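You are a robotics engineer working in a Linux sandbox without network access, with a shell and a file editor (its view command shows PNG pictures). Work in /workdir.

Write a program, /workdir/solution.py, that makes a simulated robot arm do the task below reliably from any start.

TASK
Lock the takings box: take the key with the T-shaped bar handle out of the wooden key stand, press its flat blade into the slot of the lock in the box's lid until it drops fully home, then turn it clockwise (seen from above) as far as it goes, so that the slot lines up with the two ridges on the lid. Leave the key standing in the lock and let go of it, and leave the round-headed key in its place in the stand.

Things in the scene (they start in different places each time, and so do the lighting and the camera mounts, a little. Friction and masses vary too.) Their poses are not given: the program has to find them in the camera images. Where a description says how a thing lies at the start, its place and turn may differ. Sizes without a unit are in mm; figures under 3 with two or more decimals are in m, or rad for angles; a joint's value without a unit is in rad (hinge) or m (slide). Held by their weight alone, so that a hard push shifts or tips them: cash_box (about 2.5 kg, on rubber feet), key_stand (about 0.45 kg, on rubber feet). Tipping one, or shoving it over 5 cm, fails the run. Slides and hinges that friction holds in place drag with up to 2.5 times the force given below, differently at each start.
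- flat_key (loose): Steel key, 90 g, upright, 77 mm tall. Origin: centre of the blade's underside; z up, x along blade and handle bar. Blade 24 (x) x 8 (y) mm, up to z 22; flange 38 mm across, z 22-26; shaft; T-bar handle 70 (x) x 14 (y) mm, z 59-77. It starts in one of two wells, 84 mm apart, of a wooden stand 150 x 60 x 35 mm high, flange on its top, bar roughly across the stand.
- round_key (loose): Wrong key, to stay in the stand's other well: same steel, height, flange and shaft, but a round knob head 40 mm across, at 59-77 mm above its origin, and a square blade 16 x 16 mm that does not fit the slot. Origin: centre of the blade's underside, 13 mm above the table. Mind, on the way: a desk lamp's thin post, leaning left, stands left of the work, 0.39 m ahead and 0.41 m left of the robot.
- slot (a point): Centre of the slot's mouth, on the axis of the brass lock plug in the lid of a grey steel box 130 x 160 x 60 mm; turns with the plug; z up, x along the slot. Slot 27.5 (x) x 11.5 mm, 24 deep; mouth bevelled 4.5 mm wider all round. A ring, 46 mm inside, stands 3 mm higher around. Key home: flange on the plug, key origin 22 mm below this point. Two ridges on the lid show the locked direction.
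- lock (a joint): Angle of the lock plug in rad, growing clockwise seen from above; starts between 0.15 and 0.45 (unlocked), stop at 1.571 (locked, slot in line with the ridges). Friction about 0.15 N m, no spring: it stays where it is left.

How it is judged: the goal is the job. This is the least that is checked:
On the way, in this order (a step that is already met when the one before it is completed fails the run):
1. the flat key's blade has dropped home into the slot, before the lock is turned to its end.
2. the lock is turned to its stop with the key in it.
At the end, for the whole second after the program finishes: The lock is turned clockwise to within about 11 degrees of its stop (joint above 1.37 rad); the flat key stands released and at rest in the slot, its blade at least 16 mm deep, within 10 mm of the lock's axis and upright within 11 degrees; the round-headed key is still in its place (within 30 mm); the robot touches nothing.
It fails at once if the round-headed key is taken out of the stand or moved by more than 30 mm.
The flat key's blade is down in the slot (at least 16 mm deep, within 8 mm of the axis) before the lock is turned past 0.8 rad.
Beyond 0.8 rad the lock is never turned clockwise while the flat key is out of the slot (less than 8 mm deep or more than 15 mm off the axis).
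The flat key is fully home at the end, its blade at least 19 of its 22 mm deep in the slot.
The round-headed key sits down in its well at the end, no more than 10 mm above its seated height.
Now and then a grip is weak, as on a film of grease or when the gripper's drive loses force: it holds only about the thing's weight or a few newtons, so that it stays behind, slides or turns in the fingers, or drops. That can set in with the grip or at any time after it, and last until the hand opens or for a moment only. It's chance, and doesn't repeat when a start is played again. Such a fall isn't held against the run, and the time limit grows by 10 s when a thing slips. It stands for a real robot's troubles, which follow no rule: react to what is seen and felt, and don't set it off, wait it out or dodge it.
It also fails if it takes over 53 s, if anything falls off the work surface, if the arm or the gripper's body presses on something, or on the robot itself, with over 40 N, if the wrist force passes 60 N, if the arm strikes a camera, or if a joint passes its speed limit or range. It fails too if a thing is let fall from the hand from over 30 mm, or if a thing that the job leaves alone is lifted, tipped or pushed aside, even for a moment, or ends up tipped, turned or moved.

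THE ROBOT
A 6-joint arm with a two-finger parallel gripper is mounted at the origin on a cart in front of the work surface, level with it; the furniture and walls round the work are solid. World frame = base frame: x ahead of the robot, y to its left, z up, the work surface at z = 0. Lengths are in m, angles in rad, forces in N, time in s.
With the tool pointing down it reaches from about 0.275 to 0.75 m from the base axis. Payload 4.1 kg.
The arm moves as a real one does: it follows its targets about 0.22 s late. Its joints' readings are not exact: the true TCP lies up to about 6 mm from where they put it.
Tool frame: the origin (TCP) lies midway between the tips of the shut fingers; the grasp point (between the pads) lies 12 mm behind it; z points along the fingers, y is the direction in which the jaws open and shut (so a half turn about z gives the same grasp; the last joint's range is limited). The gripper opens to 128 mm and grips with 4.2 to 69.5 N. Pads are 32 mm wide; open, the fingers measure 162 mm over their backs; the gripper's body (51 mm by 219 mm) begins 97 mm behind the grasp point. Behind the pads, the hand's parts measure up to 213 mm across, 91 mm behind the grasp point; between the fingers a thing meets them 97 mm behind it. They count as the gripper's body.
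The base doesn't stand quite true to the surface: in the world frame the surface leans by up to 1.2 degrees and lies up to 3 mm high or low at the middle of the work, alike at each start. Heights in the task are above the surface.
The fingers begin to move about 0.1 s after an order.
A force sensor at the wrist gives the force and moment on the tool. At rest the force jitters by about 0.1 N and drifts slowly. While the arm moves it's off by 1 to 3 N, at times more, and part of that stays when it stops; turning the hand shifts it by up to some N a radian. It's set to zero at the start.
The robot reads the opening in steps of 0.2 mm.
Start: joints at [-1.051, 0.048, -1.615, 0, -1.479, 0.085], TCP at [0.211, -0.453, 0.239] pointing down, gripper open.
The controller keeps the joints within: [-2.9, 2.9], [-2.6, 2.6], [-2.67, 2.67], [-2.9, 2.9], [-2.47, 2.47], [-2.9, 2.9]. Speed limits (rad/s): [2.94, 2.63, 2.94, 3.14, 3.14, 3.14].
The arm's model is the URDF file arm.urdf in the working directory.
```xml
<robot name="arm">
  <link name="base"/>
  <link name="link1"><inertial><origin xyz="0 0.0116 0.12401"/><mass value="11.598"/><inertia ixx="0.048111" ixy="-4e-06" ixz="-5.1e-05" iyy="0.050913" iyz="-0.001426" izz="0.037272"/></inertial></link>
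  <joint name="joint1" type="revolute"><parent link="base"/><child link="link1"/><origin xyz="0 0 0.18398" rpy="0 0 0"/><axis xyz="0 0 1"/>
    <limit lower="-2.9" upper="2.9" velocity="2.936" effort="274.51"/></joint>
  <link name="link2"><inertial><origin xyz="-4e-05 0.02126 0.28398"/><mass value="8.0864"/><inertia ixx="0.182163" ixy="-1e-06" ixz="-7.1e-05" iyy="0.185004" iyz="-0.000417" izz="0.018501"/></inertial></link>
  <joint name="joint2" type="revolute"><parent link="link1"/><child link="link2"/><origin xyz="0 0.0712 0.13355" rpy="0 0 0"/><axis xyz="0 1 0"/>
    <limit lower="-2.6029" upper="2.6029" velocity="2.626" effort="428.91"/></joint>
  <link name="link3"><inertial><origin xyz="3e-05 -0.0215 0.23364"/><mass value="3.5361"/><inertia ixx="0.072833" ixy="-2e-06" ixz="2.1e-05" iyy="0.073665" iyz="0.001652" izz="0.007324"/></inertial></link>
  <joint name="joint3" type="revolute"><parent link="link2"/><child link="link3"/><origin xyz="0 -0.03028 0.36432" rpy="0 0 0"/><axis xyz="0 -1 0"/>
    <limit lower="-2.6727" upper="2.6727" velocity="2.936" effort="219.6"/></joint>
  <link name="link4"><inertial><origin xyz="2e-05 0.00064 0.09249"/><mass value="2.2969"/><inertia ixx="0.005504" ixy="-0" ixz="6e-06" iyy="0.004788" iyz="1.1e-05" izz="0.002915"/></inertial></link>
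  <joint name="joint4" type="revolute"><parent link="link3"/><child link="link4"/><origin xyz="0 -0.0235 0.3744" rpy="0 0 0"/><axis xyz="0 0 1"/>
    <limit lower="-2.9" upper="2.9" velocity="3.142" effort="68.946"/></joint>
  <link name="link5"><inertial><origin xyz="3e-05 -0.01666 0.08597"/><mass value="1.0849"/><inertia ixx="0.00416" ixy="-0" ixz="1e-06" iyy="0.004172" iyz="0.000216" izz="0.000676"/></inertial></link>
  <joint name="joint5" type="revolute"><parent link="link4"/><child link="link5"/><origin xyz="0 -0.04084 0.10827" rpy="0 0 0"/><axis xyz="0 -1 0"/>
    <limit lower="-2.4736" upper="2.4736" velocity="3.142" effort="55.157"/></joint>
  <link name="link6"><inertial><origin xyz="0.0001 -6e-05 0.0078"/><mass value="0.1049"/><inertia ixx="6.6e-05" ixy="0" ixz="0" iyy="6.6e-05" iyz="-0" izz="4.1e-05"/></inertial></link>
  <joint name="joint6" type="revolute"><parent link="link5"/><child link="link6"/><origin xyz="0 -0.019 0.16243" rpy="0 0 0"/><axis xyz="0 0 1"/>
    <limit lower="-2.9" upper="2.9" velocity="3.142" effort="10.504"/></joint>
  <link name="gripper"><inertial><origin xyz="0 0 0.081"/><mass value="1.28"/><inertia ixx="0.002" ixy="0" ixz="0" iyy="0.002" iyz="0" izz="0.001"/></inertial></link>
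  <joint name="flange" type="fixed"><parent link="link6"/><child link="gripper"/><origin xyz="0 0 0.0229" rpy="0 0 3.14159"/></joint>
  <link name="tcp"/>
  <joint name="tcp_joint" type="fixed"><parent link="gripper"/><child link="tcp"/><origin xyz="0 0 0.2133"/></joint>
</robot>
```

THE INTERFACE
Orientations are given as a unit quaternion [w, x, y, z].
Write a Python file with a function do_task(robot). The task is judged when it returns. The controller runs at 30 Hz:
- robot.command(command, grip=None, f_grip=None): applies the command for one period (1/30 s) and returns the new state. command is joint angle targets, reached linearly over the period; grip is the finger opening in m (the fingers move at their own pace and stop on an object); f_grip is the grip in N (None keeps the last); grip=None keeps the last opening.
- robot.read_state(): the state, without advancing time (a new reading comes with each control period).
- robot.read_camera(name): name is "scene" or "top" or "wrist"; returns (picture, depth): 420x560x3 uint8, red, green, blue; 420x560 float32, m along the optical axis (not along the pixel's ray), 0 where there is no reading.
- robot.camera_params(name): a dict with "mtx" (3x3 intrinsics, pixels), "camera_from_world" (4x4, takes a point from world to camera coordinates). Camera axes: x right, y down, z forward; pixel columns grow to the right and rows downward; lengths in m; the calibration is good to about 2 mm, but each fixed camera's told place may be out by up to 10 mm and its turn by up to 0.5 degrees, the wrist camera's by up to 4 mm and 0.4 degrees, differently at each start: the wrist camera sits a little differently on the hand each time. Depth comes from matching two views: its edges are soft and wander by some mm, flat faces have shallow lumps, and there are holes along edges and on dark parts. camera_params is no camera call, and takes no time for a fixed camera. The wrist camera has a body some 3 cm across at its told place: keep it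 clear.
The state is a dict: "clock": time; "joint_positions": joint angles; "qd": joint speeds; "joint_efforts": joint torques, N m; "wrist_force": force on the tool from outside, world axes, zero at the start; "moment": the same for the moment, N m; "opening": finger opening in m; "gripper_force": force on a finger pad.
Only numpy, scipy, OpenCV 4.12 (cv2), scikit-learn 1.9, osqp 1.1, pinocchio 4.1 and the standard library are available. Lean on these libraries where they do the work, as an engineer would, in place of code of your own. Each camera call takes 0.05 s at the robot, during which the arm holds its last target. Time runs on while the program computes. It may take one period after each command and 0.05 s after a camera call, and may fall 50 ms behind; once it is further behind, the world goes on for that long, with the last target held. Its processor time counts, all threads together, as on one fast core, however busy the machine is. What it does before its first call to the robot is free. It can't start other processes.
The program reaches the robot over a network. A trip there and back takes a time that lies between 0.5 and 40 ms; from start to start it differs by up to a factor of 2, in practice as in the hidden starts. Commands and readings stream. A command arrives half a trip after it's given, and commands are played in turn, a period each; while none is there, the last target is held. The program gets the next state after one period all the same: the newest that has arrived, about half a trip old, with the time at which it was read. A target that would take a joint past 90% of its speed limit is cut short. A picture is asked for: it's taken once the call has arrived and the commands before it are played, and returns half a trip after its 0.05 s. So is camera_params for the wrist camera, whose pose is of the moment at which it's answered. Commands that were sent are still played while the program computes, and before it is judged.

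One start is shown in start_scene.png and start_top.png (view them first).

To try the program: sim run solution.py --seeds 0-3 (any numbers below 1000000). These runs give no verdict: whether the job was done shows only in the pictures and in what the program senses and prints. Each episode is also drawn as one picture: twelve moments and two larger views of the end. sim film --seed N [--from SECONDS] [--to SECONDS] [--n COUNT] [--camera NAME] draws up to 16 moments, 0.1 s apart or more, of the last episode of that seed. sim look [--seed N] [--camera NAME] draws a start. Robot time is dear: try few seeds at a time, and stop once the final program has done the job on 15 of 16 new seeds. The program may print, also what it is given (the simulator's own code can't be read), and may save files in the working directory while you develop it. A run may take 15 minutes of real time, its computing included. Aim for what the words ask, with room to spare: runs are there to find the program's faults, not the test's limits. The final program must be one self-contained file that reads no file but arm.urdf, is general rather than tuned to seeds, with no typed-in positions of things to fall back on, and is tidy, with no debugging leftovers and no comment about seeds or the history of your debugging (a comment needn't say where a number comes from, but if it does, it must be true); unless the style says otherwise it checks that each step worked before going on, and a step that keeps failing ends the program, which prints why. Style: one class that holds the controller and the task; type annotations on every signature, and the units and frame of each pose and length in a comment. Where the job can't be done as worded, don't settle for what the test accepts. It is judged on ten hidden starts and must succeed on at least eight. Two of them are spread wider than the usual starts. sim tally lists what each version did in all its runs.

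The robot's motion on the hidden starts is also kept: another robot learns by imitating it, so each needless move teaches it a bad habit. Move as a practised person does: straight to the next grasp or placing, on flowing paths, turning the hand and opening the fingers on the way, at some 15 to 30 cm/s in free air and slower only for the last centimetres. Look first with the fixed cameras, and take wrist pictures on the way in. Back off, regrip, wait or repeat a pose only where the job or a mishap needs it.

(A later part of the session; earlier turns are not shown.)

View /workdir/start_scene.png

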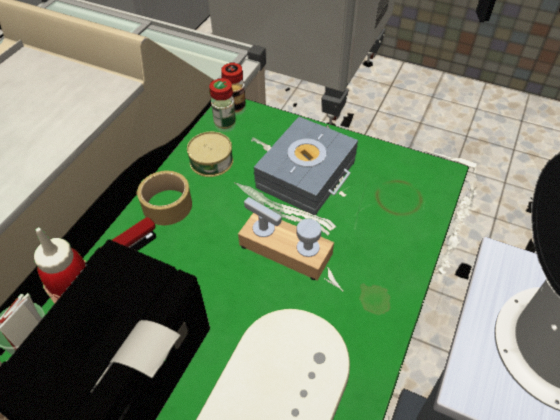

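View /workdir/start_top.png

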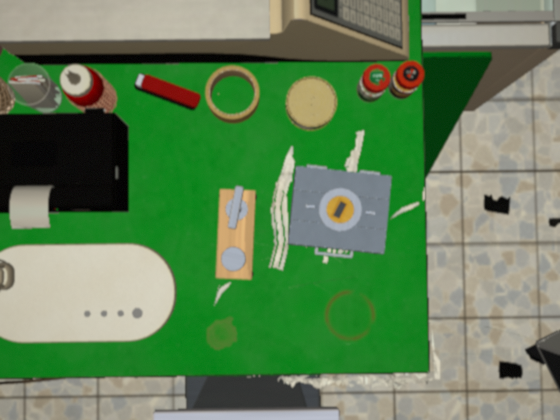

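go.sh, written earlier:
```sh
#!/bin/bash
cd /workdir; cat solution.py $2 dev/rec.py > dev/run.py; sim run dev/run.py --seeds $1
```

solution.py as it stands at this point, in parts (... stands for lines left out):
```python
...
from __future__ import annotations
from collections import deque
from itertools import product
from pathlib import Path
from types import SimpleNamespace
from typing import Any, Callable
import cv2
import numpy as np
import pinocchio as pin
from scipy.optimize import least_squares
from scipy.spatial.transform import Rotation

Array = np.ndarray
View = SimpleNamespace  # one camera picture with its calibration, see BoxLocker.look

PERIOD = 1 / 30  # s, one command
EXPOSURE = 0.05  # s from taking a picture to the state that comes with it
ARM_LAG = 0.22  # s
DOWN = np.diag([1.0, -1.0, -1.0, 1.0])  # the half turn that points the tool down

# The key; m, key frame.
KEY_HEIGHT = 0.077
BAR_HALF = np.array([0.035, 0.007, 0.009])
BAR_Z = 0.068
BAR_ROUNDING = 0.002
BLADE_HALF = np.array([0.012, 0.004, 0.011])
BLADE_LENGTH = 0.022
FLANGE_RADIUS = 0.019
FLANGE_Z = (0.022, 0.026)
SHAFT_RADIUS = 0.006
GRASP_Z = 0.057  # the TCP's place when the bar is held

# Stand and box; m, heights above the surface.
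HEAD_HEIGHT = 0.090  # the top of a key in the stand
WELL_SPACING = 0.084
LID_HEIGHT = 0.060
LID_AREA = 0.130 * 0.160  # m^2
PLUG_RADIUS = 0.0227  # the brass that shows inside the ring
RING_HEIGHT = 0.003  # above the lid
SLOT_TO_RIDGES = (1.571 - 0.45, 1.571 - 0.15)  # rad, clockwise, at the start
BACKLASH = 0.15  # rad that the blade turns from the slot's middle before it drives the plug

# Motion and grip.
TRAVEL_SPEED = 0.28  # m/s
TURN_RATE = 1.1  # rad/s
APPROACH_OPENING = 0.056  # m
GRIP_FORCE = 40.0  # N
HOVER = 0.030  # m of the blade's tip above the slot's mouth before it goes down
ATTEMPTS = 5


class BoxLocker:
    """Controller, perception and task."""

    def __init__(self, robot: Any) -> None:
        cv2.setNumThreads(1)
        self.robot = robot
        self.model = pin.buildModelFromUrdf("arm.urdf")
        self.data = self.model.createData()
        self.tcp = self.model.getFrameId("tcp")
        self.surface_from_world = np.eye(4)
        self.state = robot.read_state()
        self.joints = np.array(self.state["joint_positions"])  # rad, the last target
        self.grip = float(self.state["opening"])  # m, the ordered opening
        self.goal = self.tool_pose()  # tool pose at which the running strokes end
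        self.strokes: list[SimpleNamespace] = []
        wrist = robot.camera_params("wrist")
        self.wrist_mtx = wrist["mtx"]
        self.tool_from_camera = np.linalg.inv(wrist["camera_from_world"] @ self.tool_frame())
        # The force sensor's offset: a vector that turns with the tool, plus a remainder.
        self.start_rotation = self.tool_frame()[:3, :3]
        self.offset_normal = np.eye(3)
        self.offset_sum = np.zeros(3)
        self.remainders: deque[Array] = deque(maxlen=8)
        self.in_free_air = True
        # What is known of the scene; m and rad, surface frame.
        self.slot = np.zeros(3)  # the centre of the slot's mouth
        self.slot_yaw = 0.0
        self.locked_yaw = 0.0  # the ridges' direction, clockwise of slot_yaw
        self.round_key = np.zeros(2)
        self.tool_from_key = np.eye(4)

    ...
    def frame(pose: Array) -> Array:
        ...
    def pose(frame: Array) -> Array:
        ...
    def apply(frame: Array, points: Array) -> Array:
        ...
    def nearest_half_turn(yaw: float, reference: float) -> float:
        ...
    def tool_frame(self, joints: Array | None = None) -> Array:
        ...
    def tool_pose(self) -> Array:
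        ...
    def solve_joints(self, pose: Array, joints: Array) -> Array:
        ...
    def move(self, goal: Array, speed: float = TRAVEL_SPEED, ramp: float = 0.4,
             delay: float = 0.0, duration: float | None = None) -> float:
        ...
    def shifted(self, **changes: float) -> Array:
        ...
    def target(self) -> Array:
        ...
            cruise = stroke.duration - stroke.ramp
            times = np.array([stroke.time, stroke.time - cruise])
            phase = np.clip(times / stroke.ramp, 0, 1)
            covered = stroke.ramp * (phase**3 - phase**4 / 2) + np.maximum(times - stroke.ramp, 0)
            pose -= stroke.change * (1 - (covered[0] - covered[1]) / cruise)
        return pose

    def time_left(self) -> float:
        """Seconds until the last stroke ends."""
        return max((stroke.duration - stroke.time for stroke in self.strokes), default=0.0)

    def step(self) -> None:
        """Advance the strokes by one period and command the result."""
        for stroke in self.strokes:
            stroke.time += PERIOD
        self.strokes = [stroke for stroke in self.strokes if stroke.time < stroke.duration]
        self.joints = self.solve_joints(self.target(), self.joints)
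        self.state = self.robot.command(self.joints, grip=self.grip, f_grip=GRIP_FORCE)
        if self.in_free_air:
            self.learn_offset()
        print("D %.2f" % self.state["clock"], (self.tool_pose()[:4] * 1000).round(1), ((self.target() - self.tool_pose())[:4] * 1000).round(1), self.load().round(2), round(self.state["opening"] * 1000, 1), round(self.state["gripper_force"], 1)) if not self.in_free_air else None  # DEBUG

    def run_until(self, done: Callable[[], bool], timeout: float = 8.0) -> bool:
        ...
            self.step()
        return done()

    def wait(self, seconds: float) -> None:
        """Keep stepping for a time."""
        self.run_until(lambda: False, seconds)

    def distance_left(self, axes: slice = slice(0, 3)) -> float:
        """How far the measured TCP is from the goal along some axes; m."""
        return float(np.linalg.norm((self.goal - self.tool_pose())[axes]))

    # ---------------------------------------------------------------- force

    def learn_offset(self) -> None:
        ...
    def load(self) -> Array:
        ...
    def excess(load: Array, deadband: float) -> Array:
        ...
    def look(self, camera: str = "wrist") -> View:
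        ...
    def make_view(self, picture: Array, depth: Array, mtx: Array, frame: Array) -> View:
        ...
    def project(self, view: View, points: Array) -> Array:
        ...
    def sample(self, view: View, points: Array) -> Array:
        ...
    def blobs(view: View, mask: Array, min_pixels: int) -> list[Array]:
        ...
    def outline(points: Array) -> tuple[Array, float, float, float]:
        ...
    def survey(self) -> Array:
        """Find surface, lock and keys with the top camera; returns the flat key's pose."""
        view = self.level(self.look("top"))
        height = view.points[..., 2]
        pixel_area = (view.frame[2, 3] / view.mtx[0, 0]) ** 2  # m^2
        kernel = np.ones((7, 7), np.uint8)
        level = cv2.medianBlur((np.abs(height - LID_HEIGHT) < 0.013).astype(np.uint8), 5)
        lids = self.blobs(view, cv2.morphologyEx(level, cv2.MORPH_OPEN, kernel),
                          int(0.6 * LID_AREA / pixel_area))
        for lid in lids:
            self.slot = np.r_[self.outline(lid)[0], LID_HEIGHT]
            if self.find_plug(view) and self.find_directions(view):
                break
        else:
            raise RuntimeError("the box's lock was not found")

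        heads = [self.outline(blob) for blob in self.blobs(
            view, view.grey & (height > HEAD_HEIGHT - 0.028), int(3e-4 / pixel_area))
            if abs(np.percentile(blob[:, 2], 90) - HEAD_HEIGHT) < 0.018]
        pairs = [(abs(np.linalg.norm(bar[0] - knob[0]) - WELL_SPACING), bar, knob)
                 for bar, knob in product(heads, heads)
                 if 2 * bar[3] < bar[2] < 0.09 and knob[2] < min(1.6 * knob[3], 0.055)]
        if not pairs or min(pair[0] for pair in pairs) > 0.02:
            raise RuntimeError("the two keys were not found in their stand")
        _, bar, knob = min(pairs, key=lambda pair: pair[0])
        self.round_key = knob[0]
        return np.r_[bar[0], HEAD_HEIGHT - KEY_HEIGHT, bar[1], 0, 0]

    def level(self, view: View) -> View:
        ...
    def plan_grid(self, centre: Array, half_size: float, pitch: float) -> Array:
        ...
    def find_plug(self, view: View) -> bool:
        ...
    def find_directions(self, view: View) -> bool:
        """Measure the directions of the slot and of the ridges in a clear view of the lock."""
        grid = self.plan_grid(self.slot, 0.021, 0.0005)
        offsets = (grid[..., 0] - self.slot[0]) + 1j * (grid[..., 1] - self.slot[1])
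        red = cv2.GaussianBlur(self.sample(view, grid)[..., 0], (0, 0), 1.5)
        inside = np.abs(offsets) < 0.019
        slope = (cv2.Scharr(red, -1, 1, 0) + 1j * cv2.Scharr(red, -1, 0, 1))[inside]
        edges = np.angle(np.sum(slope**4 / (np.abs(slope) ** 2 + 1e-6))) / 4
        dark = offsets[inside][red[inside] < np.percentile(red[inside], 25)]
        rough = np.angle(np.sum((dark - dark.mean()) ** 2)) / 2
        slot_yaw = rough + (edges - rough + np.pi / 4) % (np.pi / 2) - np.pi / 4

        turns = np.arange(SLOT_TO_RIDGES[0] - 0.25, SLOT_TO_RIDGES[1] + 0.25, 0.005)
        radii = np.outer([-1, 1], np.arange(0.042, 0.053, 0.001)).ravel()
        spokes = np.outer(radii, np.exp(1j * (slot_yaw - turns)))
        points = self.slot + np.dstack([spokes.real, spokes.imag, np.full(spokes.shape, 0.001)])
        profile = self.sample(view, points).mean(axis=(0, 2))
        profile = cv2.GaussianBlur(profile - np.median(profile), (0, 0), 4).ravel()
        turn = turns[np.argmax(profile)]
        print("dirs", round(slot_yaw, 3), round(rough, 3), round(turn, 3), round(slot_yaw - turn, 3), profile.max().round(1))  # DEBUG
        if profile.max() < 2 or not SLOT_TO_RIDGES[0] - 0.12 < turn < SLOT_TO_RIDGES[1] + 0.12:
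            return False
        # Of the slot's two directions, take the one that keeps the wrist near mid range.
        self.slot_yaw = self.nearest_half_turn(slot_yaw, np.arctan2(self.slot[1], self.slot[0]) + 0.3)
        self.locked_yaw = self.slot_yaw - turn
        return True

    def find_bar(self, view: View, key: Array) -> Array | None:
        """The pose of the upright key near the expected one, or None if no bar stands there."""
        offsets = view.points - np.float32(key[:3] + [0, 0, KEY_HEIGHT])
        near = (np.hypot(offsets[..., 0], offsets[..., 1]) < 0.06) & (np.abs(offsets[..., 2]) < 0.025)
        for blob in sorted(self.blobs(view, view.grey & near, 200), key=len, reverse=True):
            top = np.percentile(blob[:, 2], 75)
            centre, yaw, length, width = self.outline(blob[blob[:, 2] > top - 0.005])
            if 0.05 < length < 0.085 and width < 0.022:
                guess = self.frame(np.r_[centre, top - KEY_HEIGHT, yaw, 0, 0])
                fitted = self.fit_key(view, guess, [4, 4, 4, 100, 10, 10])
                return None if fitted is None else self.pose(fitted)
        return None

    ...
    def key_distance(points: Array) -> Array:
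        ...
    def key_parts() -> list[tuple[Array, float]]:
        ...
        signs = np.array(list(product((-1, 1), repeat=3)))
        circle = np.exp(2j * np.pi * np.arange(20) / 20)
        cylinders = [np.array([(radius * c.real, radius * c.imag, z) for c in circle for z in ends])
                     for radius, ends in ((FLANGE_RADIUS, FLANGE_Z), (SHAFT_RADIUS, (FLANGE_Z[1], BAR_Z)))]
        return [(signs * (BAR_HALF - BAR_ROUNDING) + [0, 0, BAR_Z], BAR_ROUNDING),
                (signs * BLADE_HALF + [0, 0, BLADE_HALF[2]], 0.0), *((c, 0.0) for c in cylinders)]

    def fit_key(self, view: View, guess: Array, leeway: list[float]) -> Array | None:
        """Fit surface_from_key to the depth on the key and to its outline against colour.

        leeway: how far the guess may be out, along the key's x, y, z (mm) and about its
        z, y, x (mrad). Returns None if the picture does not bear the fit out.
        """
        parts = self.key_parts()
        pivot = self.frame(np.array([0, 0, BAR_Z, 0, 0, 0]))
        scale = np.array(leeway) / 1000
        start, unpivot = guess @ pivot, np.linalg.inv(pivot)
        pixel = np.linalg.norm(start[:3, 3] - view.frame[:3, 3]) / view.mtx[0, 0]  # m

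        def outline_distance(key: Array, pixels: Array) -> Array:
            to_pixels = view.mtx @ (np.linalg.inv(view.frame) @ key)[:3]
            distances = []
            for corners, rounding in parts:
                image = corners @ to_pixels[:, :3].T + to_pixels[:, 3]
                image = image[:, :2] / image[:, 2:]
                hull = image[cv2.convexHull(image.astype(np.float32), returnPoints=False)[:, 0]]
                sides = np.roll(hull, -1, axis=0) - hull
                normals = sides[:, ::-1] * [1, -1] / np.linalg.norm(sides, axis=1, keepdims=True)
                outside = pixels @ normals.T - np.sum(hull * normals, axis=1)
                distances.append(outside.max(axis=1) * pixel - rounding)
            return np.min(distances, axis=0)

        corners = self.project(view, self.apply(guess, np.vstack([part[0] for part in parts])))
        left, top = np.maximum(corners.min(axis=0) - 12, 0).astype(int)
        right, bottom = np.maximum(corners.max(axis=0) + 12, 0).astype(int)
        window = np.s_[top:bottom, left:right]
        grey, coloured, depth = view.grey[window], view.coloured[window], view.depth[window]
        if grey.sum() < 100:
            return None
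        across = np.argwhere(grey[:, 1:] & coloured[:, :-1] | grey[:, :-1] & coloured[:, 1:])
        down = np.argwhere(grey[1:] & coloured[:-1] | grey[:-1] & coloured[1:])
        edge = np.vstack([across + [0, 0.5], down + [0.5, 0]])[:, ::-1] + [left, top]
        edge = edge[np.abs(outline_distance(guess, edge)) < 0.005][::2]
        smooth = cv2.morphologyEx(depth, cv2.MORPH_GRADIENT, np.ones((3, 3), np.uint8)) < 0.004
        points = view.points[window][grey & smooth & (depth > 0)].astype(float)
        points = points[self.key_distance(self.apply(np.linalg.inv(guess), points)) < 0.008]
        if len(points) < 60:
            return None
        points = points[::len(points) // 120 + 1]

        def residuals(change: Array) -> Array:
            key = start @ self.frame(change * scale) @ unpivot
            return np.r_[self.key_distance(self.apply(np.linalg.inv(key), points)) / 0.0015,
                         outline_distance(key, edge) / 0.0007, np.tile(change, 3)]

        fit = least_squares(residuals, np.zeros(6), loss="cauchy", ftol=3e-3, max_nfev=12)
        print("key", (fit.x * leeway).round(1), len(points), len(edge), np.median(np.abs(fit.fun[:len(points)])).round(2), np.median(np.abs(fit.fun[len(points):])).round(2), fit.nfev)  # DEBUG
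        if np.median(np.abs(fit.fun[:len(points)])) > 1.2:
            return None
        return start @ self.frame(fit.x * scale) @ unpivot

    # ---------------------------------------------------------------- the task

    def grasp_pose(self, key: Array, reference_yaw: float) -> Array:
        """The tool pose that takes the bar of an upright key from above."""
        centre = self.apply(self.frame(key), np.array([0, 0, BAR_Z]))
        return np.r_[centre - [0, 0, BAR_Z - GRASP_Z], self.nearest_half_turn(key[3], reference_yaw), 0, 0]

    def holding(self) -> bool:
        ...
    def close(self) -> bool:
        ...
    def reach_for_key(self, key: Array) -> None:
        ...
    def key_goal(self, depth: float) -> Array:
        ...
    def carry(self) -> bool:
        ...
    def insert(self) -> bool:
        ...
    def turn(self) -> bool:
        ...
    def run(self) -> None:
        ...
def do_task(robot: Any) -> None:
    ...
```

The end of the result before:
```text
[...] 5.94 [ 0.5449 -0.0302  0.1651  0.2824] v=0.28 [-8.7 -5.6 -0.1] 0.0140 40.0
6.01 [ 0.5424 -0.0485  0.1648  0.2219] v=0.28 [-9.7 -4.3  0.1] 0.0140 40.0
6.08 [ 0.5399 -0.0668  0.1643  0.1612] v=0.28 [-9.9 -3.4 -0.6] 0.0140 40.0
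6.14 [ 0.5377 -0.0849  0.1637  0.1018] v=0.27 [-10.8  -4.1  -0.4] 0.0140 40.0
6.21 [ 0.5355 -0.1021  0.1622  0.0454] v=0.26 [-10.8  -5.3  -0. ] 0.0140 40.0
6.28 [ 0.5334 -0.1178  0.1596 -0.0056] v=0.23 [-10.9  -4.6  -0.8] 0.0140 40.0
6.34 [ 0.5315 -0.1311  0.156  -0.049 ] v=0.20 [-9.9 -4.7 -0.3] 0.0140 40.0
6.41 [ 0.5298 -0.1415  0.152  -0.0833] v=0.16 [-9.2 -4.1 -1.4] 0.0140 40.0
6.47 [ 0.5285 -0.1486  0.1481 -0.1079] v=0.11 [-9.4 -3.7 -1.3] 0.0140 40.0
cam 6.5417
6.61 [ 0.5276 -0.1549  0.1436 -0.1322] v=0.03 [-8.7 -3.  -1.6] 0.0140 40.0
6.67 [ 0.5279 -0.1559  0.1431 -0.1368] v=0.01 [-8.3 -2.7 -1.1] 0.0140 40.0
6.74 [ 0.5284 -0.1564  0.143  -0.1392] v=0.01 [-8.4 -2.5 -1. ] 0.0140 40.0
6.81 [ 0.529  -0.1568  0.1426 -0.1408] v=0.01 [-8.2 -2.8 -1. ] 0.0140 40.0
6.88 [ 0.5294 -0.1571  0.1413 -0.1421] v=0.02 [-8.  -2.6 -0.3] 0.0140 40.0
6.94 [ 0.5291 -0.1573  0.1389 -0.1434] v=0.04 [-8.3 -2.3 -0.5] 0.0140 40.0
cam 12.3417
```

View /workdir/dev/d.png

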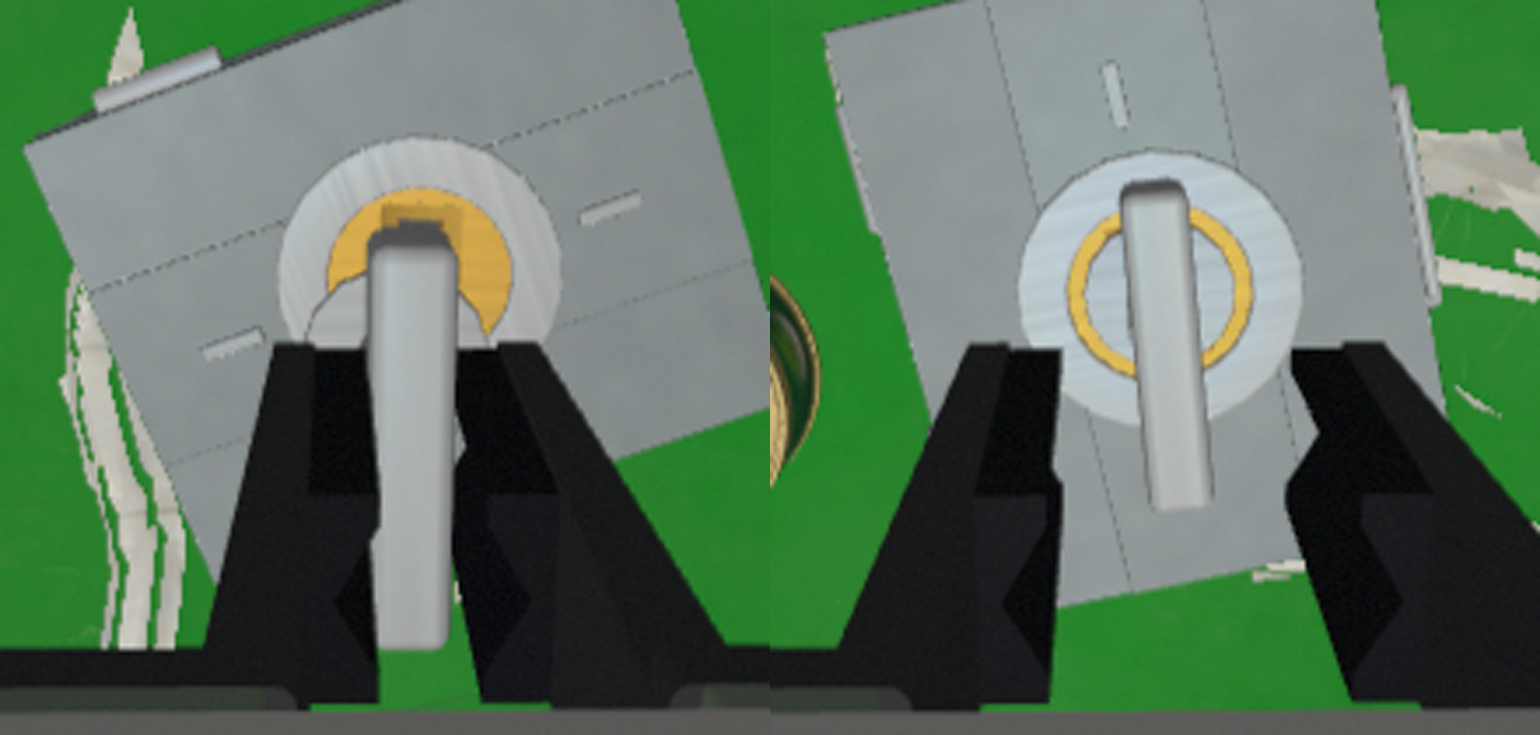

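```bash
cd /workdir; python - <<'E'
s=open('solution.py').read()
head=s[:s.index("    # ---------------------------------------------------------------- the task")]
def rep(a,b):
    global head
    assert head.count(a)==1,a
    head=head.replace(a,b)
import re
head=re.sub(r'        print\("D %.*# DEBUG\n','',head)
rep("LID_AREA = 0.130 * 0.160  # m^2\n","LID_HALF = np.array([0.080, 0.065])  # along the ridges, across them\n")
rep("int(0.6 * LID_AREA / pixel_area)","int(0.6 * 4 * LID_HALF.prod() / pixel_area)")
rep("ARM_LAG = 0.22  # s\n","")
rep("""APPROACH_OPENING = 0.056  # m
GRIP_FORCE = 40.0  # N
HOVER = 0.030  # m of the blade's tip above the slot's mouth before it goes down
ATTEMPTS = 5
""","""APPROACH_OPENING = 0.056  # m
ENDS_OPENING = 0.084  # m, to take a fallen key by the ends of its bar
GRIP_FORCE = 40.0  # N
PIVOT_FORCE = 4.5  # N, light enough for the key to swing between the pads
CARRY_HEIGHT = 0.042  # m of the blade's tip above the lid, which clears the round key too
GIVE = 0.0005  # m/s of yielding per N of contact force
STOP_TORQUE = 0.65  # N m, well above the plug's friction
ATTEMPTS = 4
""")
rep("""        self.goal = self.tool_pose()  # tool""","""        self.grip_force = GRIP_FORCE
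        self.goal = self.tool_pose()  # tool""")
rep("f_grip=GRIP_FORCE","f_grip=self.grip_force")
rep("""        self.tool_from_key = np.eye(4)
""","""        self.tool_from_key = np.eye(4)  # of the key in the hand
        self.held_width = 2 * BAR_HALF[1]  # m between the pads when they hold the key
""")
rep("""        # Of the slot's two directions, take the one that keeps the wrist near mid range.
        self.slot_yaw = self.nearest_half_turn(slot_yaw, np.arctan2(self.slot[1], self.slot[0]) + 0.3)
        self.locked_yaw = self.slot_yaw - turn
""","""        self.slot_yaw = self.nearest_half_turn(slot_yaw, 0.0)
        self.locked_yaw = self.slot_yaw - turn
""")
rep('''    def time_left(self)''','''    def halt(self, ramp: float = 0.25) -> None:
        """Drop the running strokes and brake to rest within ramp seconds."""
        here = self.target()
        for stroke in self.strokes:
            stroke.time += PERIOD
        change = (self.target() - here) / PERIOD * ramp
        self.strokes = [SimpleNamespace(change=change, time=ramp, duration=2 * ramp, ramp=ramp)]
        self.goal = here + change / 2

    def time_left(self)''')
rep('''    def distance_left(''','''    def settle(self) -> None:
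        """Finish the strokes and let the arm catch up."""
        self.wait(self.time_left())
        self.run_until(lambda: self.distance_left() < 0.002, 0.5)

    def distance_left(''')
rep('''    def find_bar(self, view: View, key: Array) -> Array | None:
        """The pose of the upright key near the expected one, or None if no bar stands there."""
        offsets = view.points - np.float32(key[:3] + [0, 0, KEY_HEIGHT])''','''    def find_bar(self, view: View, origin: Array) -> Array | None:
        """surface_from_key of the key standing near an origin (m), or None if none stands there."""
        offsets = view.points - np.float32(origin + [0, 0, KEY_HEIGHT])''')
rep('''                fitted = self.fit_key(view, guess, [4, 4, 4, 100, 10, 10])
                return None if fitted is None else self.pose(fitted)
        return None
''','''                key = self.fit_key(view, guess, [4, 4, 4, 100, 30, 30])
                if key is not None and self.see_through(view, key[None])[0] < 0.15:
                    return key
        return None

    def find_key(self, view: View, near: Array, radius: float) -> Array | None:
        """surface_from_key of the key in any attitude within a radius (m) of a place (x, y)."""
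        box = self.frame(np.r_[self.slot, self.locked_yaw, 0, 0])
        on_box = self.apply(np.linalg.inv(box), view.points)
        in_hand = self.apply(self.tool_from_camera @ np.linalg.inv(view.frame), view.points)
        loose = (view.grey & self.smooth(view.depth) & (on_box[..., 2] > 0.007 - LID_HEIGHT)
                 & (np.abs(on_box) > np.r_[LID_HALF + 0.004, np.inf]).any(axis=2)
                 | view.grey & self.smooth(view.depth) & (on_box[..., 2] > 0.007))
        loose &= (in_hand[..., 2] > -0.07) & ~self.in_fingers(in_hand, self.state["opening"], 0.002)
        loose &= np.linalg.norm(view.points[..., :2] - self.round_key, axis=2) > 0.026
        loose &= np.linalg.norm(view.points[..., :2] - near, axis=2) < radius
        count, labels = cv2.connectedComponents(
            cv2.dilate(loose.astype(np.uint8), np.ones((17, 17), np.uint8)))
        turns = Rotation.from_euler("ZXZ", list(product(
            range(0, 360, 15), range(0, 181, 15), range(0, 180, 30))), degrees=True).as_matrix()
        best, least = None, 0.45
        for label in range(1, count):
            points = view.points[loose & (labels == label)].astype(float)
            if len(points) < 200 or np.ptp(points, axis=0).max() > 0.13:
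                continue
            points = points[::len(points) // 80]
            sight = points.mean(axis=0) - view.frame[:3, 3]
            keys = np.tile(np.eye(4), (len(turns), 1, 1))
            keys[:, :3, :3] = turns
            keys[:, :3, 3] = (points.mean(axis=0) + 0.006 * sight / np.linalg.norm(sight)
                              - turns[:, :, 2] * KEY_MIDDLE)
            for key in keys[np.argsort(self.misfit(view, keys, points, 0.012))[:6]]:
                for _ in range(2):
                    key = key if key is None else self.fit_key(view, key, [10] * 3 + [300] * 3, points)
                misfit = np.inf if key is None else self.misfit(view, key[None], points, 0.004)[0]
                print("  hyp", label, len(points), round(misfit, 2), None if key is None else self.pose(key).round(3))  # DEBUG
                if misfit < least:
                    best, least = key, misfit
        return best

    def misfit(self, view: View, keys: Array, points: Array, tolerance: float) -> Array:
        """How badly each surface_from_key explains points (m) seen on the key; 0 is perfect."""
        local = (points - keys[:, None, :3, 3]) @ keys[:, :3, :3]
        distance = np.abs(self.key_distance(local.reshape(-1, 3))).reshape(len(keys), -1)
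        return np.minimum(distance / tolerance, 1).mean(axis=1) + self.see_through(view, keys)

    def see_through(self, view: View, keys: Array) -> Array:
        """For each surface_from_key, the share of the key's core that the camera sees past."""
        points = KEY_CORE @ keys[:, :3, :3].transpose(0, 2, 1) + keys[:, None, :3, 3]
        seen = cv2.remap(view.depth, self.project(view, points).astype(np.float32), None,
                         cv2.INTER_NEAREST)
        return np.mean(seen > self.apply(np.linalg.inv(view.frame), points)[..., 2] + 0.008, axis=1)

    @staticmethod
    def smooth(depth: Array) -> Array:
        """Mask of the pixels whose depth is neither missing nor smeared over an edge."""
        spread = cv2.morphologyEx(depth, cv2.MORPH_GRADIENT, np.ones((3, 3), np.uint8))
        return (depth > 0) & (spread < 0.005)

    @staticmethod
    def in_fingers(points: Array, opening: float, margin: float) -> Array:
        """Mask of the points (m, tool frame) inside the fingers, grown by a margin (m)."""
        outward, behind = np.abs(points[..., 1]) - opening / 2, -points[..., 2]
        return ((np.abs(points[..., 0]) < PAD_HALF_WIDTH + margin) & (behind > -margin)
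                & (outward > -margin) & (outward < FINGER_THICKNESS + 0.25 * behind + margin))
''')
rep("""GRASP_Z = 0.057  # the TCP's place when the bar is held
""","""GRASP_Z = 0.057  # the TCP's place when the bar is held
KEY_MIDDLE = 0.048  # z of the centre of its silhouette
KEY_CORE = np.array(  # points well inside it
    [(x, 0, BAR_Z) for x in (-0.03, -0.02, -0.01, 0, 0.01, 0.02, 0.03)]
    + [(0, 0, z) for z in (0.024, 0.035, 0.05)] + [(x, 0, z) for x in (-0.008, 0.008) for z in (0.004, 0.014)]
    + [(x, y, 0.024) for x in (-0.01, 0.01) for y in (-0.01, 0.01)])

# The hand; m, tool frame.
PAD_HALF_WIDTH = 0.016
FINGER_THICKNESS = 0.017  # at the tip
BODY_HALF = np.array([0.026, 0.110])
BODY_START = 0.103  # behind the TCP
""")
rep('''    def fit_key(self, view: View, guess: Array, leeway: list[float]) -> Array | None:''','''    def fit_key(self, view: View, guess: Array, leeway: list[float],
                points: Array | None = None) -> Array | None:''')
rep('''        z, y, x (mrad). Returns None if the picture does not bear the fit out.
''','''        z, y, x (mrad). points: those on the key (m, surface frame), by default the grey ones
        near the guess. Returns None if the picture does not bear the fit out.
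''')
rep('''        smooth = cv2.morphologyEx(depth, cv2.MORPH_GRADIENT, np.ones((3, 3), np.uint8)) < 0.004
        points = view.points[window][grey & smooth & (depth > 0)].astype(float)
        points = points[self.key_distance(self.apply(np.linalg.inv(guess), points)) < 0.008]
''','''        if points is None:
            points = view.points[window][grey & self.smooth(depth)].astype(float)
            points = points[self.key_distance(self.apply(np.linalg.inv(guess), points)) < 0.008]
''')
rep("returns the flat key's pose.","returns surface_from_key.")
rep("return np.r_[bar[0], HEAD_HEIGHT - KEY_HEIGHT, bar[1], 0, 0]","return self.frame(np.r_[bar[0], HEAD_HEIGHT - KEY_HEIGHT, bar[1], 0, 0])")
tail='''    # ---------------------------------------------------------------- taking the key

    def grasp_pose(self, key: Array, reference_yaw: float) -> Array:
        """The tool pose that takes a standing key (surface_from_key) across its bar."""
        centre = self.apply(key, np.array([0, 0, BAR_Z]))
        yaw = self.nearest_half_turn(self.pose(key)[3], reference_yaw)
        return np.r_[centre - [0, 0, BAR_Z - GRASP_Z], yaw, 0, 0]

    def holding(self) -> bool:
        """Whether the jaws are as far apart as the held key makes them."""
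        return abs(self.state["opening"] - self.held_width) < 0.004

    def close_on(self, key: Array, width: float) -> bool:
        """Shut the jaws on the key (surface_from_key), width m thick; True once they bear on it."""
        self.tool_from_key = np.linalg.inv(self.frame(self.goal) @ DOWN) @ key
        self.held_width, self.grip, self.in_free_air = width, 0.0, False
        return self.run_until(
            lambda: self.holding() and self.state["gripper_force"] > 0.6 * GRIP_FORCE, 0.9)

    def reach_for_key(self, key: Array) -> Array:
        """Go to the key in the stand, viewing lock and key on the way; refines surface_from_key."""
        grasp = self.grasp_pose(key, (np.arctan2(key[1, 3], key[0, 3]) + self.slot_yaw) / 2)
        heading = (grasp[:2] - self.goal[:2]) / np.linalg.norm(grasp[:2] - self.goal[:2])
        arrival = self.move(grasp + [0, 0, 0.11, 0, 0, 0], ramp=0.6)
        self.move(grasp, speed=0.15, ramp=0.55, delay=arrival - 0.5)
        self.grip = APPROACH_OPENING
        self.run_until(lambda: (self.slot[:2] - self.tool_pose()[:2]) @ heading < 0.08
                       or self.distance_left(slice(0, 2)) < 0.1)
        view = self.look()
        if self.find_plug(view):
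            self.find_directions(view)
        self.run_until(lambda: self.distance_left(slice(0, 2)) < 0.04)
        seen = self.find_bar(self.look(), key[:3, 3])
        if seen is None:
            self.halt()
            self.move(grasp + [0, 0, 0.09, 0, 0, 0])
            seen = self.search(key[:3, 3])
        self.round_key += seen[:2, 3] - key[:2, 3]  # the top camera's error is common to both
        self.move(self.grasp_pose(seen, grasp[3]), duration=max(self.time_left() - 0.2, 0.8))
        self.run_until(lambda: self.distance_left() < 0.005)
        return seen

    def search(self, origin: Array) -> Array:
        """Find the loose key, last seen at an origin (m); returns surface_from_key."""
        self.settle()
        view = self.look()
        for place in (self.slot - [0, 0, BLADE_LENGTH], origin):
            key = self.find_bar(view, place)
            if key is not None:
                return key
        self.grip = ENDS_OPENING
        for back in (0.03, 0.11, -0.05):  # m; the fingers hide a different part from each place
            yaw = self.goal[3]
            self.move(np.r_[origin[:2] - back * np.array([np.cos(yaw), np.sin(yaw)]), 0.19, yaw, 0, 0])
            self.settle()
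            self.view = self.look()
            key = self.find_key(self.view, origin[:2], 0.22)
            if key is not None:
                return key
        raise RuntimeError("the flat key is nowhere to be seen")

    def take_standing(self, key: Array) -> bool:
        """Take a standing key (surface_from_key) again; True if it is held."""
        reference = self.locked_yaw + 0.6 if self.is_home(key) else self.goal[3]
        grasp = self.grasp_pose(key, reference)
        self.grip = APPROACH_OPENING
        above = np.r_[grasp[:2], max(self.goal[2], grasp[2] + 0.04), grasp[3:]]
        arrival = self.move(above) if np.abs(above - self.goal).max() > 0.001 else 0.0
        self.move(grasp, speed=0.12, delay=max(arrival - 0.4, 0.0))
        self.settle()
        return self.close_on(key, 2 * BAR_HALF[1])

    def fallen_grasp(self, view: View, key: Array) -> tuple[Array, float]:
        """A tool pose clear of the surroundings that takes a fallen key by its bar.

        Also returns the bar's size along the jaws; m.
        """
        axis = 0 if abs(key[2, 0]) < abs(key[2, 1]) + 0.2 else 1
        width = 2 * BAR_HALF[axis]
        centre = self.apply(key, np.array([0, 0, BAR_Z]))
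        jaws = key[:3, axis]
        yaw = self.nearest_half_turn(np.arctan2(-jaws[0], jaws[1]), np.arctan2(centre[1], centre[0]))
        jaws = jaws * np.sign(jaws[:2] @ [-np.sin(yaw), np.cos(yaw)])
        around = view.points[::2, ::2][self.smooth(view.depth)[::2, ::2]].astype(float)
        in_hand = self.apply(self.tool_from_camera @ np.linalg.inv(view.frame), around)
        around = around[(np.linalg.norm(around - centre, axis=1) < 0.22) & (in_hand[:, 2] > 0.01)
                        & (self.key_distance(self.apply(np.linalg.inv(key), around)) > 0.005)]
        options = []
        for pitch, aside, deep in product((0, -0.25, 0.25, -0.5, 0.5), (0, -0.006, 0.006, -0.011, 0.011),
                                          (0.009, 0.006, 0.004, 0.001)):
            upright = self.frame(np.r_[centre, yaw, 0, np.arcsin(jaws[2])])
            tool = upright @ self.frame(np.array([0, 0, 0, 0, pitch, 0])) @ DOWN
            tool[:3, 3] = self.apply(tool, np.array([aside, 0, deep]))
            local = self.apply(np.linalg.inv(tool), around)
            hits = self.in_fingers(local, width + 0.014, 0.003) | (
                (local[:, 2] < 0.006 - BODY_START) & (np.abs(local[:, :2]) < BODY_HALF + 0.008).all(axis=1))
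            blade_up = max(0.0, tool[:3, 2] @ key[:3, 2] - 0.3)
            cost = 0.3 * hits.sum() + 2 * abs(pitch) + 80 * abs(aside) - 200 * deep + 12 * blade_up
            options.append((cost, hits.sum(), self.pose(tool @ DOWN)))
        cost, hits, grasp = min(options, key=lambda option: option[0])
        print("fallen grasp", axis, round(cost, 2), hits, grasp.round(3), centre.round(3))  # DEBUG
        return grasp, width

    def take_fallen(self, key: Array) -> bool:
        """Take a fallen key (surface_from_key) by its bar; True if it is held."""
        grasp, width = self.fallen_grasp(self.view, key)
        self.move(np.r_[grasp[:2], max(grasp[2] + 0.1, self.slot[2] + 0.07), grasp[3], 0, 0])
        self.settle()
        view = self.look()
        key = self.find_key(view, grasp[:2], 0.11)
        if key is None:
            return False
        grasp, width = self.fallen_grasp(view, key)
        self.grip = width + 0.014
        back = np.r_[self.frame(grasp)[:3, 2], 0, 0, 0]
        arrival = self.move(grasp + 0.07 * back)
        arrival = self.move(grasp + 0.008 * back, speed=0.08, delay=arrival - 0.3)
        self.move(grasp, duration=0.9, ramp=0.3, delay=arrival - 0.3)
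        self.wait(arrival - 0.8)
        self.in_free_air = False
        if self.run_until(lambda: np.linalg.norm(self.load()[:3]) > 7, self.time_left() + 0.3):
            self.strokes, self.goal = [], self.tool_pose() + 0.002 * back
            print("touched", self.goal - grasp)  # DEBUG
            if np.linalg.norm((self.goal - grasp)[:3]) > 0.009:
                return False
        return self.close_on(key, width)

    def lift(self, height: float) -> float:
        """Start raising the TCP straight up to a height (m); returns the stroke's end, s."""
        return self.move(self.shifted(z=max(height, self.goal[2])), speed=0.2)

    def stand_up(self) -> bool:
        """Swing a fallen key upright between the pads, its blade against the side of the box."""
        self.lift(self.slot[2] + 0.09)
        self.settle()
        self.in_free_air = True
        if not self.holding():
            return False
        self.measure_hold(self.look())
        blade = -self.tool_from_key[:3, 2]
        side = np.sign(blade[0])
        droop = np.arctan2(blade[2], abs(blade[0]))  # rad below level with the hand upright
        print("droop", droop, self.tool_from_key.round(3))  # DEBUG
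        if droop > 1.35:
            return True
        tilt = np.clip(0.7 - droop, 0, 0.95)
        outward = np.array([np.cos(self.locked_yaw), np.sin(self.locked_yaw), 0])
        outward *= np.sign(outward[:2] @ (self.slot[:2] - self.round_key))  # away from the stand
        yaw = np.arctan2(-side * outward[1], -side * outward[0])
        hinge = self.apply(self.tool_from_key, np.array([0, 0, BAR_Z]))
        thickness = BLADE_HALF[1] if self.held_width > BAR_HALF[0] else BLADE_HALF[0]

        def swing(share: float) -> Array:
            """The tool pose part way through; the blade's tip creeps up the wall."""
            slope = droop + tilt + share * (np.pi / 2 - droop - tilt)
            up = np.array([0, 0, 1])
            tip = self.slot + LID_HALF[0] * outward - (0.021 - 0.011 * share) * up
            centre = (tip + (BAR_Z * np.cos(slope) + thickness * np.sin(slope)) * outward
                      + (BAR_Z * np.sin(slope) - thickness * np.cos(slope)) * up)
            pose = np.r_[centre, yaw, side * tilt * (1 - share), 0]
            pose[:3] = self.apply(self.frame(pose) @ DOWN, -hinge)
            return pose

        away = np.r_[0.012 * outward, 0, 0, 0]
        arrival = self.move(np.r_[(swing(0) + away)[:2], self.goal[2], swing(0)[3:]], ramp=0.5)
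        arrival = self.move(swing(0) + away, speed=0.12, delay=arrival - 0.2)
        self.move(swing(0), duration=0.6, delay=arrival - 0.3)
        if self.run_until(lambda: not self.holding(), self.time_left()):
            return False
        self.grip_force, self.in_free_air = PIVOT_FORCE, False
        for phase in np.linspace(0, np.pi, round(2.4 / PERIOD)):
            self.goal = swing((1 - np.cos(phase)) / 2)
            self.step()
        self.settle()
        self.grip_force = GRIP_FORCE
        self.wait(0.2)
        swung = self.frame(np.r_[hinge, 0, -side * (np.pi / 2 - droop), 0])
        self.tool_from_key = swung @ self.frame(np.r_[-hinge, 0, 0, 0]) @ self.tool_from_key
        self.move(self.goal + away / 2, duration=0.4)
        return self.holding()

    # ---------------------------------------------------------------- working the lock

    def is_home(self, key: Array) -> bool:
        """Whether the key (surface_from_key) stands at full depth in the slot."""
        offset = key[:3, 3] - self.slot
        return key[2, 2] > 0.985 and np.hypot(*offset[:2]) < 0.009 and offset[2] < 0.004 - BLADE_LENGTH

    def turn_left(self, key: Array) -> float:
        """The clockwise turn of the key (surface_from_key) that takes the plug to its stop; rad."""
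        return self.nearest_half_turn(self.pose(key)[3] - self.locked_yaw + BACKLASH, 1.0)

    def key_goal(self, depth: float) -> Array:
        """The tool pose that puts the held key's tip on the lock's axis, depth m below the mouth."""
        roomy_yaw = np.arctan2(self.slot[1], self.slot[0]) + 0.5  # leaves the wrist room to turn
        poses = [self.pose(self.frame(np.r_[self.slot - [0, 0, depth], self.slot_yaw + flip, 0, 0])
                           @ np.linalg.inv(self.tool_from_key) @ DOWN) for flip in (0, np.pi)]
        return min(poses, key=lambda pose: abs(pose[3] - roomy_yaw))

    def measure_hold(self, view: View) -> Array | None:
        """Measure how the key sits in the hand; returns surface_from_key if it is seen."""
        tool = view.frame @ np.linalg.inv(self.tool_from_camera)
        across = self.held_width < BAR_HALF[0]
        leeway = [4, 4, 4, 30, 40, 10] if across else [4, 4, 4, 30, 20, 100]
        key = self.fit_key(view, tool @ self.tool_from_key, leeway)
        if key is None or self.see_through(view, key[None])[0] > 0.15:
            key = self.find_key(view, tool[:2, 3], 0.09)
        if key is not None:
            self.tool_from_key = np.linalg.inv(tool) @ key
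        return key

    def carry(self) -> bool:
        """Lift the key, bring it down towards the slot and line it up; False if it leaves the hand."""
        over = self.key_goal(-CARRY_HEIGHT)
        risen = self.lift(over[2])
        arrival = self.move(over, ramp=0.55, delay=risen - 0.4)
        self.move(self.key_goal(-0.003), duration=1.1, ramp=0.5, delay=arrival - 0.4)
        self.run_until(lambda: not self.holding(), risen)
        self.in_free_air = True
        self.run_until(lambda: self.time_left() < 0.7 or not self.holding())
        if not self.holding():
            return False
        view = self.look()
        self.measure_hold(view)
        self.find_plug(view)
        change = self.key_goal(-0.003) - self.goal
        print("hold", self.pose(DOWN @ self.tool_from_key).round(4), change.round(4))  # DEBUG
        if np.abs(change[:3]).max() < 0.006 and np.abs(change[3:]).max() < 0.1:
            self.move(self.goal + change, duration=0.35)
        else:
            self.halt(0.15)
            arrival = self.move(self.key_goal(-0.015), speed=0.1)
            self.move(self.key_goal(-0.003), duration=0.6, delay=arrival - 0.2)
        return not self.run_until(lambda: not self.holding(), self.time_left() - 0.3)

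    def press_home(self, home: float) -> bool:
        """Press the blade in, yielding sideways; True if it stops with the TCP at home (z, m)."""
        self.in_free_air = False
        speed, blocked = 0.0, 0.0
        while blocked < 1.0 and self.goal[2] > home - 0.006 and self.holding():
            load, height = self.load(), self.tool_pose()[2]
            if load[2] > 4:
                self.strokes, self.goal = [], self.target()
                self.goal[2] = max(self.goal[2], height - 0.0005)
                if height < home + 0.004:
                    self.goal[2] = height + 0.0003
                    return True
                blocked += PERIOD
            speed = min(speed + 0.07 * PERIOD, np.clip(3.0 * (self.goal[2] - home), 0.007, 0.022))
            self.goal[2] -= PERIOD * speed * np.clip(1 - load[2] / 8, -0.5, 1)
            self.goal[:2] += PERIOD * GIVE * self.excess(load[:2], 2.0)
            self.step()
        self.goal[2] = max(self.goal[2], self.tool_pose()[2])
        return False

    def insert(self) -> bool:
        """Bring the held key home in the slot; False if it has to be taken afresh."""
        for _ in range(ATTEMPTS):
            if not self.carry():
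                return False
            if self.press_home(self.key_goal(BLADE_LENGTH)[2]):
                return True
            if not self.holding():
                return False
            key = self.measure_hold(self.look())
            if key is not None and self.is_home(key):
                return False  # it slid in the fingers
        raise RuntimeError("the blade does not go down into the slot")

    def turn(self) -> bool:
        """Turn the key clockwise about its own axis; True once the stop is felt."""
        stop = self.goal[3] - self.turn_left(self.tool_frame() @ self.tool_from_key)
        lever = self.tool_from_key[:3, 3] * [1, 0, 1]  # the jaws centre the key between them
        rate, felt = 0.0, False
        while self.goal[3] > stop - 0.2 and self.holding():
            load = self.load()
            felt = load[3] > STOP_TORQUE and self.tool_pose()[3] < stop + 0.08
            if felt or load[3] > 1.8 * STOP_TORQUE:
                break
            rate = min(rate + 2.5 * PERIOD, np.clip(4.0 * (self.goal[3] - stop + 0.05), 0.18, 0.9))
            axis = self.apply(self.frame(self.goal) @ DOWN, lever)
            self.goal[3] -= PERIOD * rate
            self.goal[:3] += axis - self.apply(self.frame(self.goal) @ DOWN, lever)
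            self.goal[:3] += PERIOD * GIVE * self.excess(load[:3], 3.0)
            self.step()
        print("turn", felt, round(self.tool_pose()[3] - stop, 3), self.load().round(2))  # DEBUG
        self.goal[3] = self.tool_pose()[3]
        return felt

    def let_go(self) -> None:
        """Open the jaws and, once they are clear, start straight up and away."""
        self.halt()
        self.grip = max(APPROACH_OPENING, self.held_width + 0.014, self.state["opening"] + 0.01)
        self.run_until(lambda: self.state["opening"] > self.held_width + 0.006, 0.6)
        self.lift(self.slot[2] + 0.095)
        self.in_free_air = True

    def run(self) -> None:
        """Do the job; after a mishap, find the key again and go on from how it lies."""
        key = self.reach_for_key(self.survey())
        held = self.close_on(key, 2 * BAR_HALF[1])
        for attempt in range(ATTEMPTS + 1):
            if not held:
                trouble = "the key could not be gripped"
            elif not (self.press_home(self.goal[2]) if self.is_home(key) else self.insert()):
                trouble = "the key slipped on its way home"
            elif not self.turn():
                trouble = "the lock's stop was not felt"
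            else:
                trouble = "the key is not seen in the locked position"
            last_seen = (self.tool_frame() @ self.tool_from_key)[:3, 3]
            self.let_go()
            key = self.search(np.r_[last_seen[:2], key[2, 3]])
            print("found", self.pose(key).round(4), (key[:3, 3] - self.slot).round(4), round(self.turn_left(key), 3), self.state["clock"])  # DEBUG
            if self.is_home(key) and self.turn_left(key) < 0.07:
                print("The box is locked.")
                return
            if attempt < ATTEMPTS:
                print(f"Trying again: {trouble}.")
                if key[2, 2] > 0.94:
                    held = self.take_standing(key)
                else:
                    held = self.take_fallen(key) and self.stand_up()
        raise RuntimeError(trouble)


def do_task(robot: Any) -> None:
    """Entry point."""
    try:
        BoxLocker(robot).run()
    except RuntimeError as reason:
        print(f"Stopped: {reason}.")
'''
open('solution.py','w').write(head+tail)
E
dev/go.sh 1-4
```

```text
seed 1: ran (17.53 s)
  peaks (forces smoothed over 0.04 s; joint_speed as a share of its limit): {'wrist_N': 8.16, 'joint_speed': 0.29}
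  printed:
    plug [ 0.5114 -0.195 ] 0.0585 255 255 -5e-05
    dirs -0.152 -0.153 1.216 -1.368 28.3
    plug [ 0.5166 -0.2043] 0.0579 260 260 0.00037
    dirs -0.154 -0.153 1.216 -1.37 31.5
    key [ 1.7 -0.  -0.4 -3.9 -2.7 -1. ] 114 119 0.39 0.27 6
    key [ 4.   0.4 -0.2 11.5  3.6 -0.5] 119 123 0.37 0.23 7
    found [ 5.0700e-01  8.7000e-02  9.8000e-03 -2.4777e+00  3.6000e-03 -5.0000e-04] [-0.0095  0.2913 -0.0481] 2.183 5.925
    Trying again: the key slipped on its way home.
    key [ -1.5  -3.4   0.3  -6.8 -25.   11.3] 118 99 0.33 0.67 7
    plug [ 0.5158 -0.2041] 0.058 170 170 0.00016
    hold [ 0.0000e+00  2.7000e-03 -5.6600e-02  3.1348e+00 -2.1400e-02  1.0800e-02] [-0.0025 -0.0029 -0.0004  0.0066 -0.0251  0.0112]
    turn True -0.101 [ 4.09  1.57 -1.18  0.66]
    key [ 2.6 -0.5 -0.2 18.1 -4.  -8.4] 118 152 0.45 1.05 6
    found [ 0.5214 -0.2049  0.0362  1.65   -0.004  -0.0084] [ 0.0056 -0.0008 -0.0217] 0.028 16.225
    The box is locked.
    data/run_1799216440619.pkl
seed 2: ran (13.43 s)
  peaks (forces smoothed over 0.04 s; joint_speed as a share of its limit): {'wrist_N': 11.2, 'joint_speed': 0.29}
  printed:
    plug [ 0.5527 -0.1569] 0.0583 250 250 -0.00021
    dirs -0.126 -0.141 1.311 -1.437 25.7
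    plug [ 0.5413 -0.1593] 0.0575 255 255 5e-05
    dirs -0.125 -0.139 1.316 -1.441 27.2
    key [ 1.6 -0.6 -0.3 -6.7  4.2  1. ] 112 116 0.39 0.31 6
    key [  0.2  -0.1  -0.9   7.6 -14.4   4.7] 115 98 0.27 1.07 4
    plug [ 0.5414 -0.1597] 0.0571 175 177 9e-05
    hold [-9.000e-04 -3.000e-04 -5.780e-02 -3.134e+00 -1.010e-02  5.800e-03] [ 0.0004 -0.0004  0.0004 -0.0077 -0.0143  0.0049]
    turn True -0.055 [ 4.1   2.35 -0.46  0.65]
    key [ 2.9 -0.7 -0.2 -1.5  2.8  0.7] 118 149 0.52 1.09 5
    found [ 5.4460e-01 -1.5680e-01  3.4900e-02  1.5779e+00  2.8000e-03  7.0000e-04] [ 0.0032  0.0029 -0.0222] 0.027 12.125
    The box is locked.
    data/run_1799216416107.pkl
seed 3: ran (13.11 s)
  peaks (forces smoothed over 0.04 s; joint_speed as a share of its limit): {'wrist_N': 12.85, 'joint_speed': 0.29}
  printed:
    plug [ 0.4986 -0.1501] 0.0584 251 251 -0.00033
    dirs -0.268 -0.279 1.296 -1.564 19.6
    plug [ 0.4973 -0.1415] 0.0595 258 258 0.00013
    dirs -0.28 -0.288 1.301 -1.581 22.7
    key [  2.5  -0.7  -0.3   0.    9.8 -10. ] 120 113 0.39 0.39 9
    key [ -0.6  -0.8  -1.4  -3.4 -16.2   4.4] 117 96 0.28 0.88 6
    plug [ 0.4973 -0.1408] 0.0589 170 171 2e-05
    hold [ 2.0000e-04  1.2000e-03 -5.8400e-02  3.1384e+00 -6.4000e-03 -5.5000e-03] [-0.0007  0.0001  0.0008  0.0033 -0.0162  0.0044]
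    turn True -0.066 [-0.81  1.89 -7.16  0.72]
    key [  2.8  -0.2   0.1   1.6  -7.1 -17.4] 118 152 0.39 1.57 4
    found [ 0.4987 -0.1419  0.037   1.4351 -0.0071 -0.0174] [ 0.0014 -0.001  -0.0219] 0.024 11.8
    The box is locked.
    data/run_1799216413504.pkl
seed 4: ran (13.78 s)
  peaks (forces smoothed over 0.04 s; joint_speed as a share of its limit): {'wrist_N': 11.99, 'joint_speed': 0.29}
  printed:
    plug [ 0.4291 -0.0943] 0.0582 250 250 -0.00031
    dirs -0.425 -0.416 1.226 -1.651 18.4
    plug [ 0.4354 -0.1002] 0.0546 257 257 0.00023
    dirs -0.414 -0.422 1.221 -1.635 22.3
    key [ 1.4 -0.4 -0.2 -1.4 -8.5 -1.7] 120 118 0.33 0.31 6
    key [ 0.2 -0.7 -0.7 -6.  -7.4  6.6] 117 97 0.28 0.49 6
    plug [ 0.4352 -0.1003] 0.0544 165 166 0.0001
    hold [-1.3000e-03  3.0000e-04 -5.7700e-02  3.1356e+00 -1.5900e-02  5.0000e-03] [-0.0002 -0.0007  0.0005  0.0059 -0.0075  0.0065]
    turn True -0.107 [-1.98 -0.25 -4.27  0.72]
    key [ 2.6 -0.1 -0.1 -6.1 -1.4  0.1] 117 149 0.44 0.71 5
    found [ 4.3510e-01 -1.0040e-01  3.2600e-02  1.3633e+00 -1.4000e-03  1.0000e-04] [-0.0001 -0.0001 -0.0218] 0.007 12.475
    The box is locked.
    data/run_1799216418164.pkl
seed 1 drawn, picture: /workdir/pics/film_7_1.png
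seed 2 drawn, picture: /workdir/pics/film_7_2.png
seed 3 drawn, picture: /workdir/pics/film_7_3.png
seed 4 drawn, picture: /workdir/pics/film_7_4.png
4 run
```

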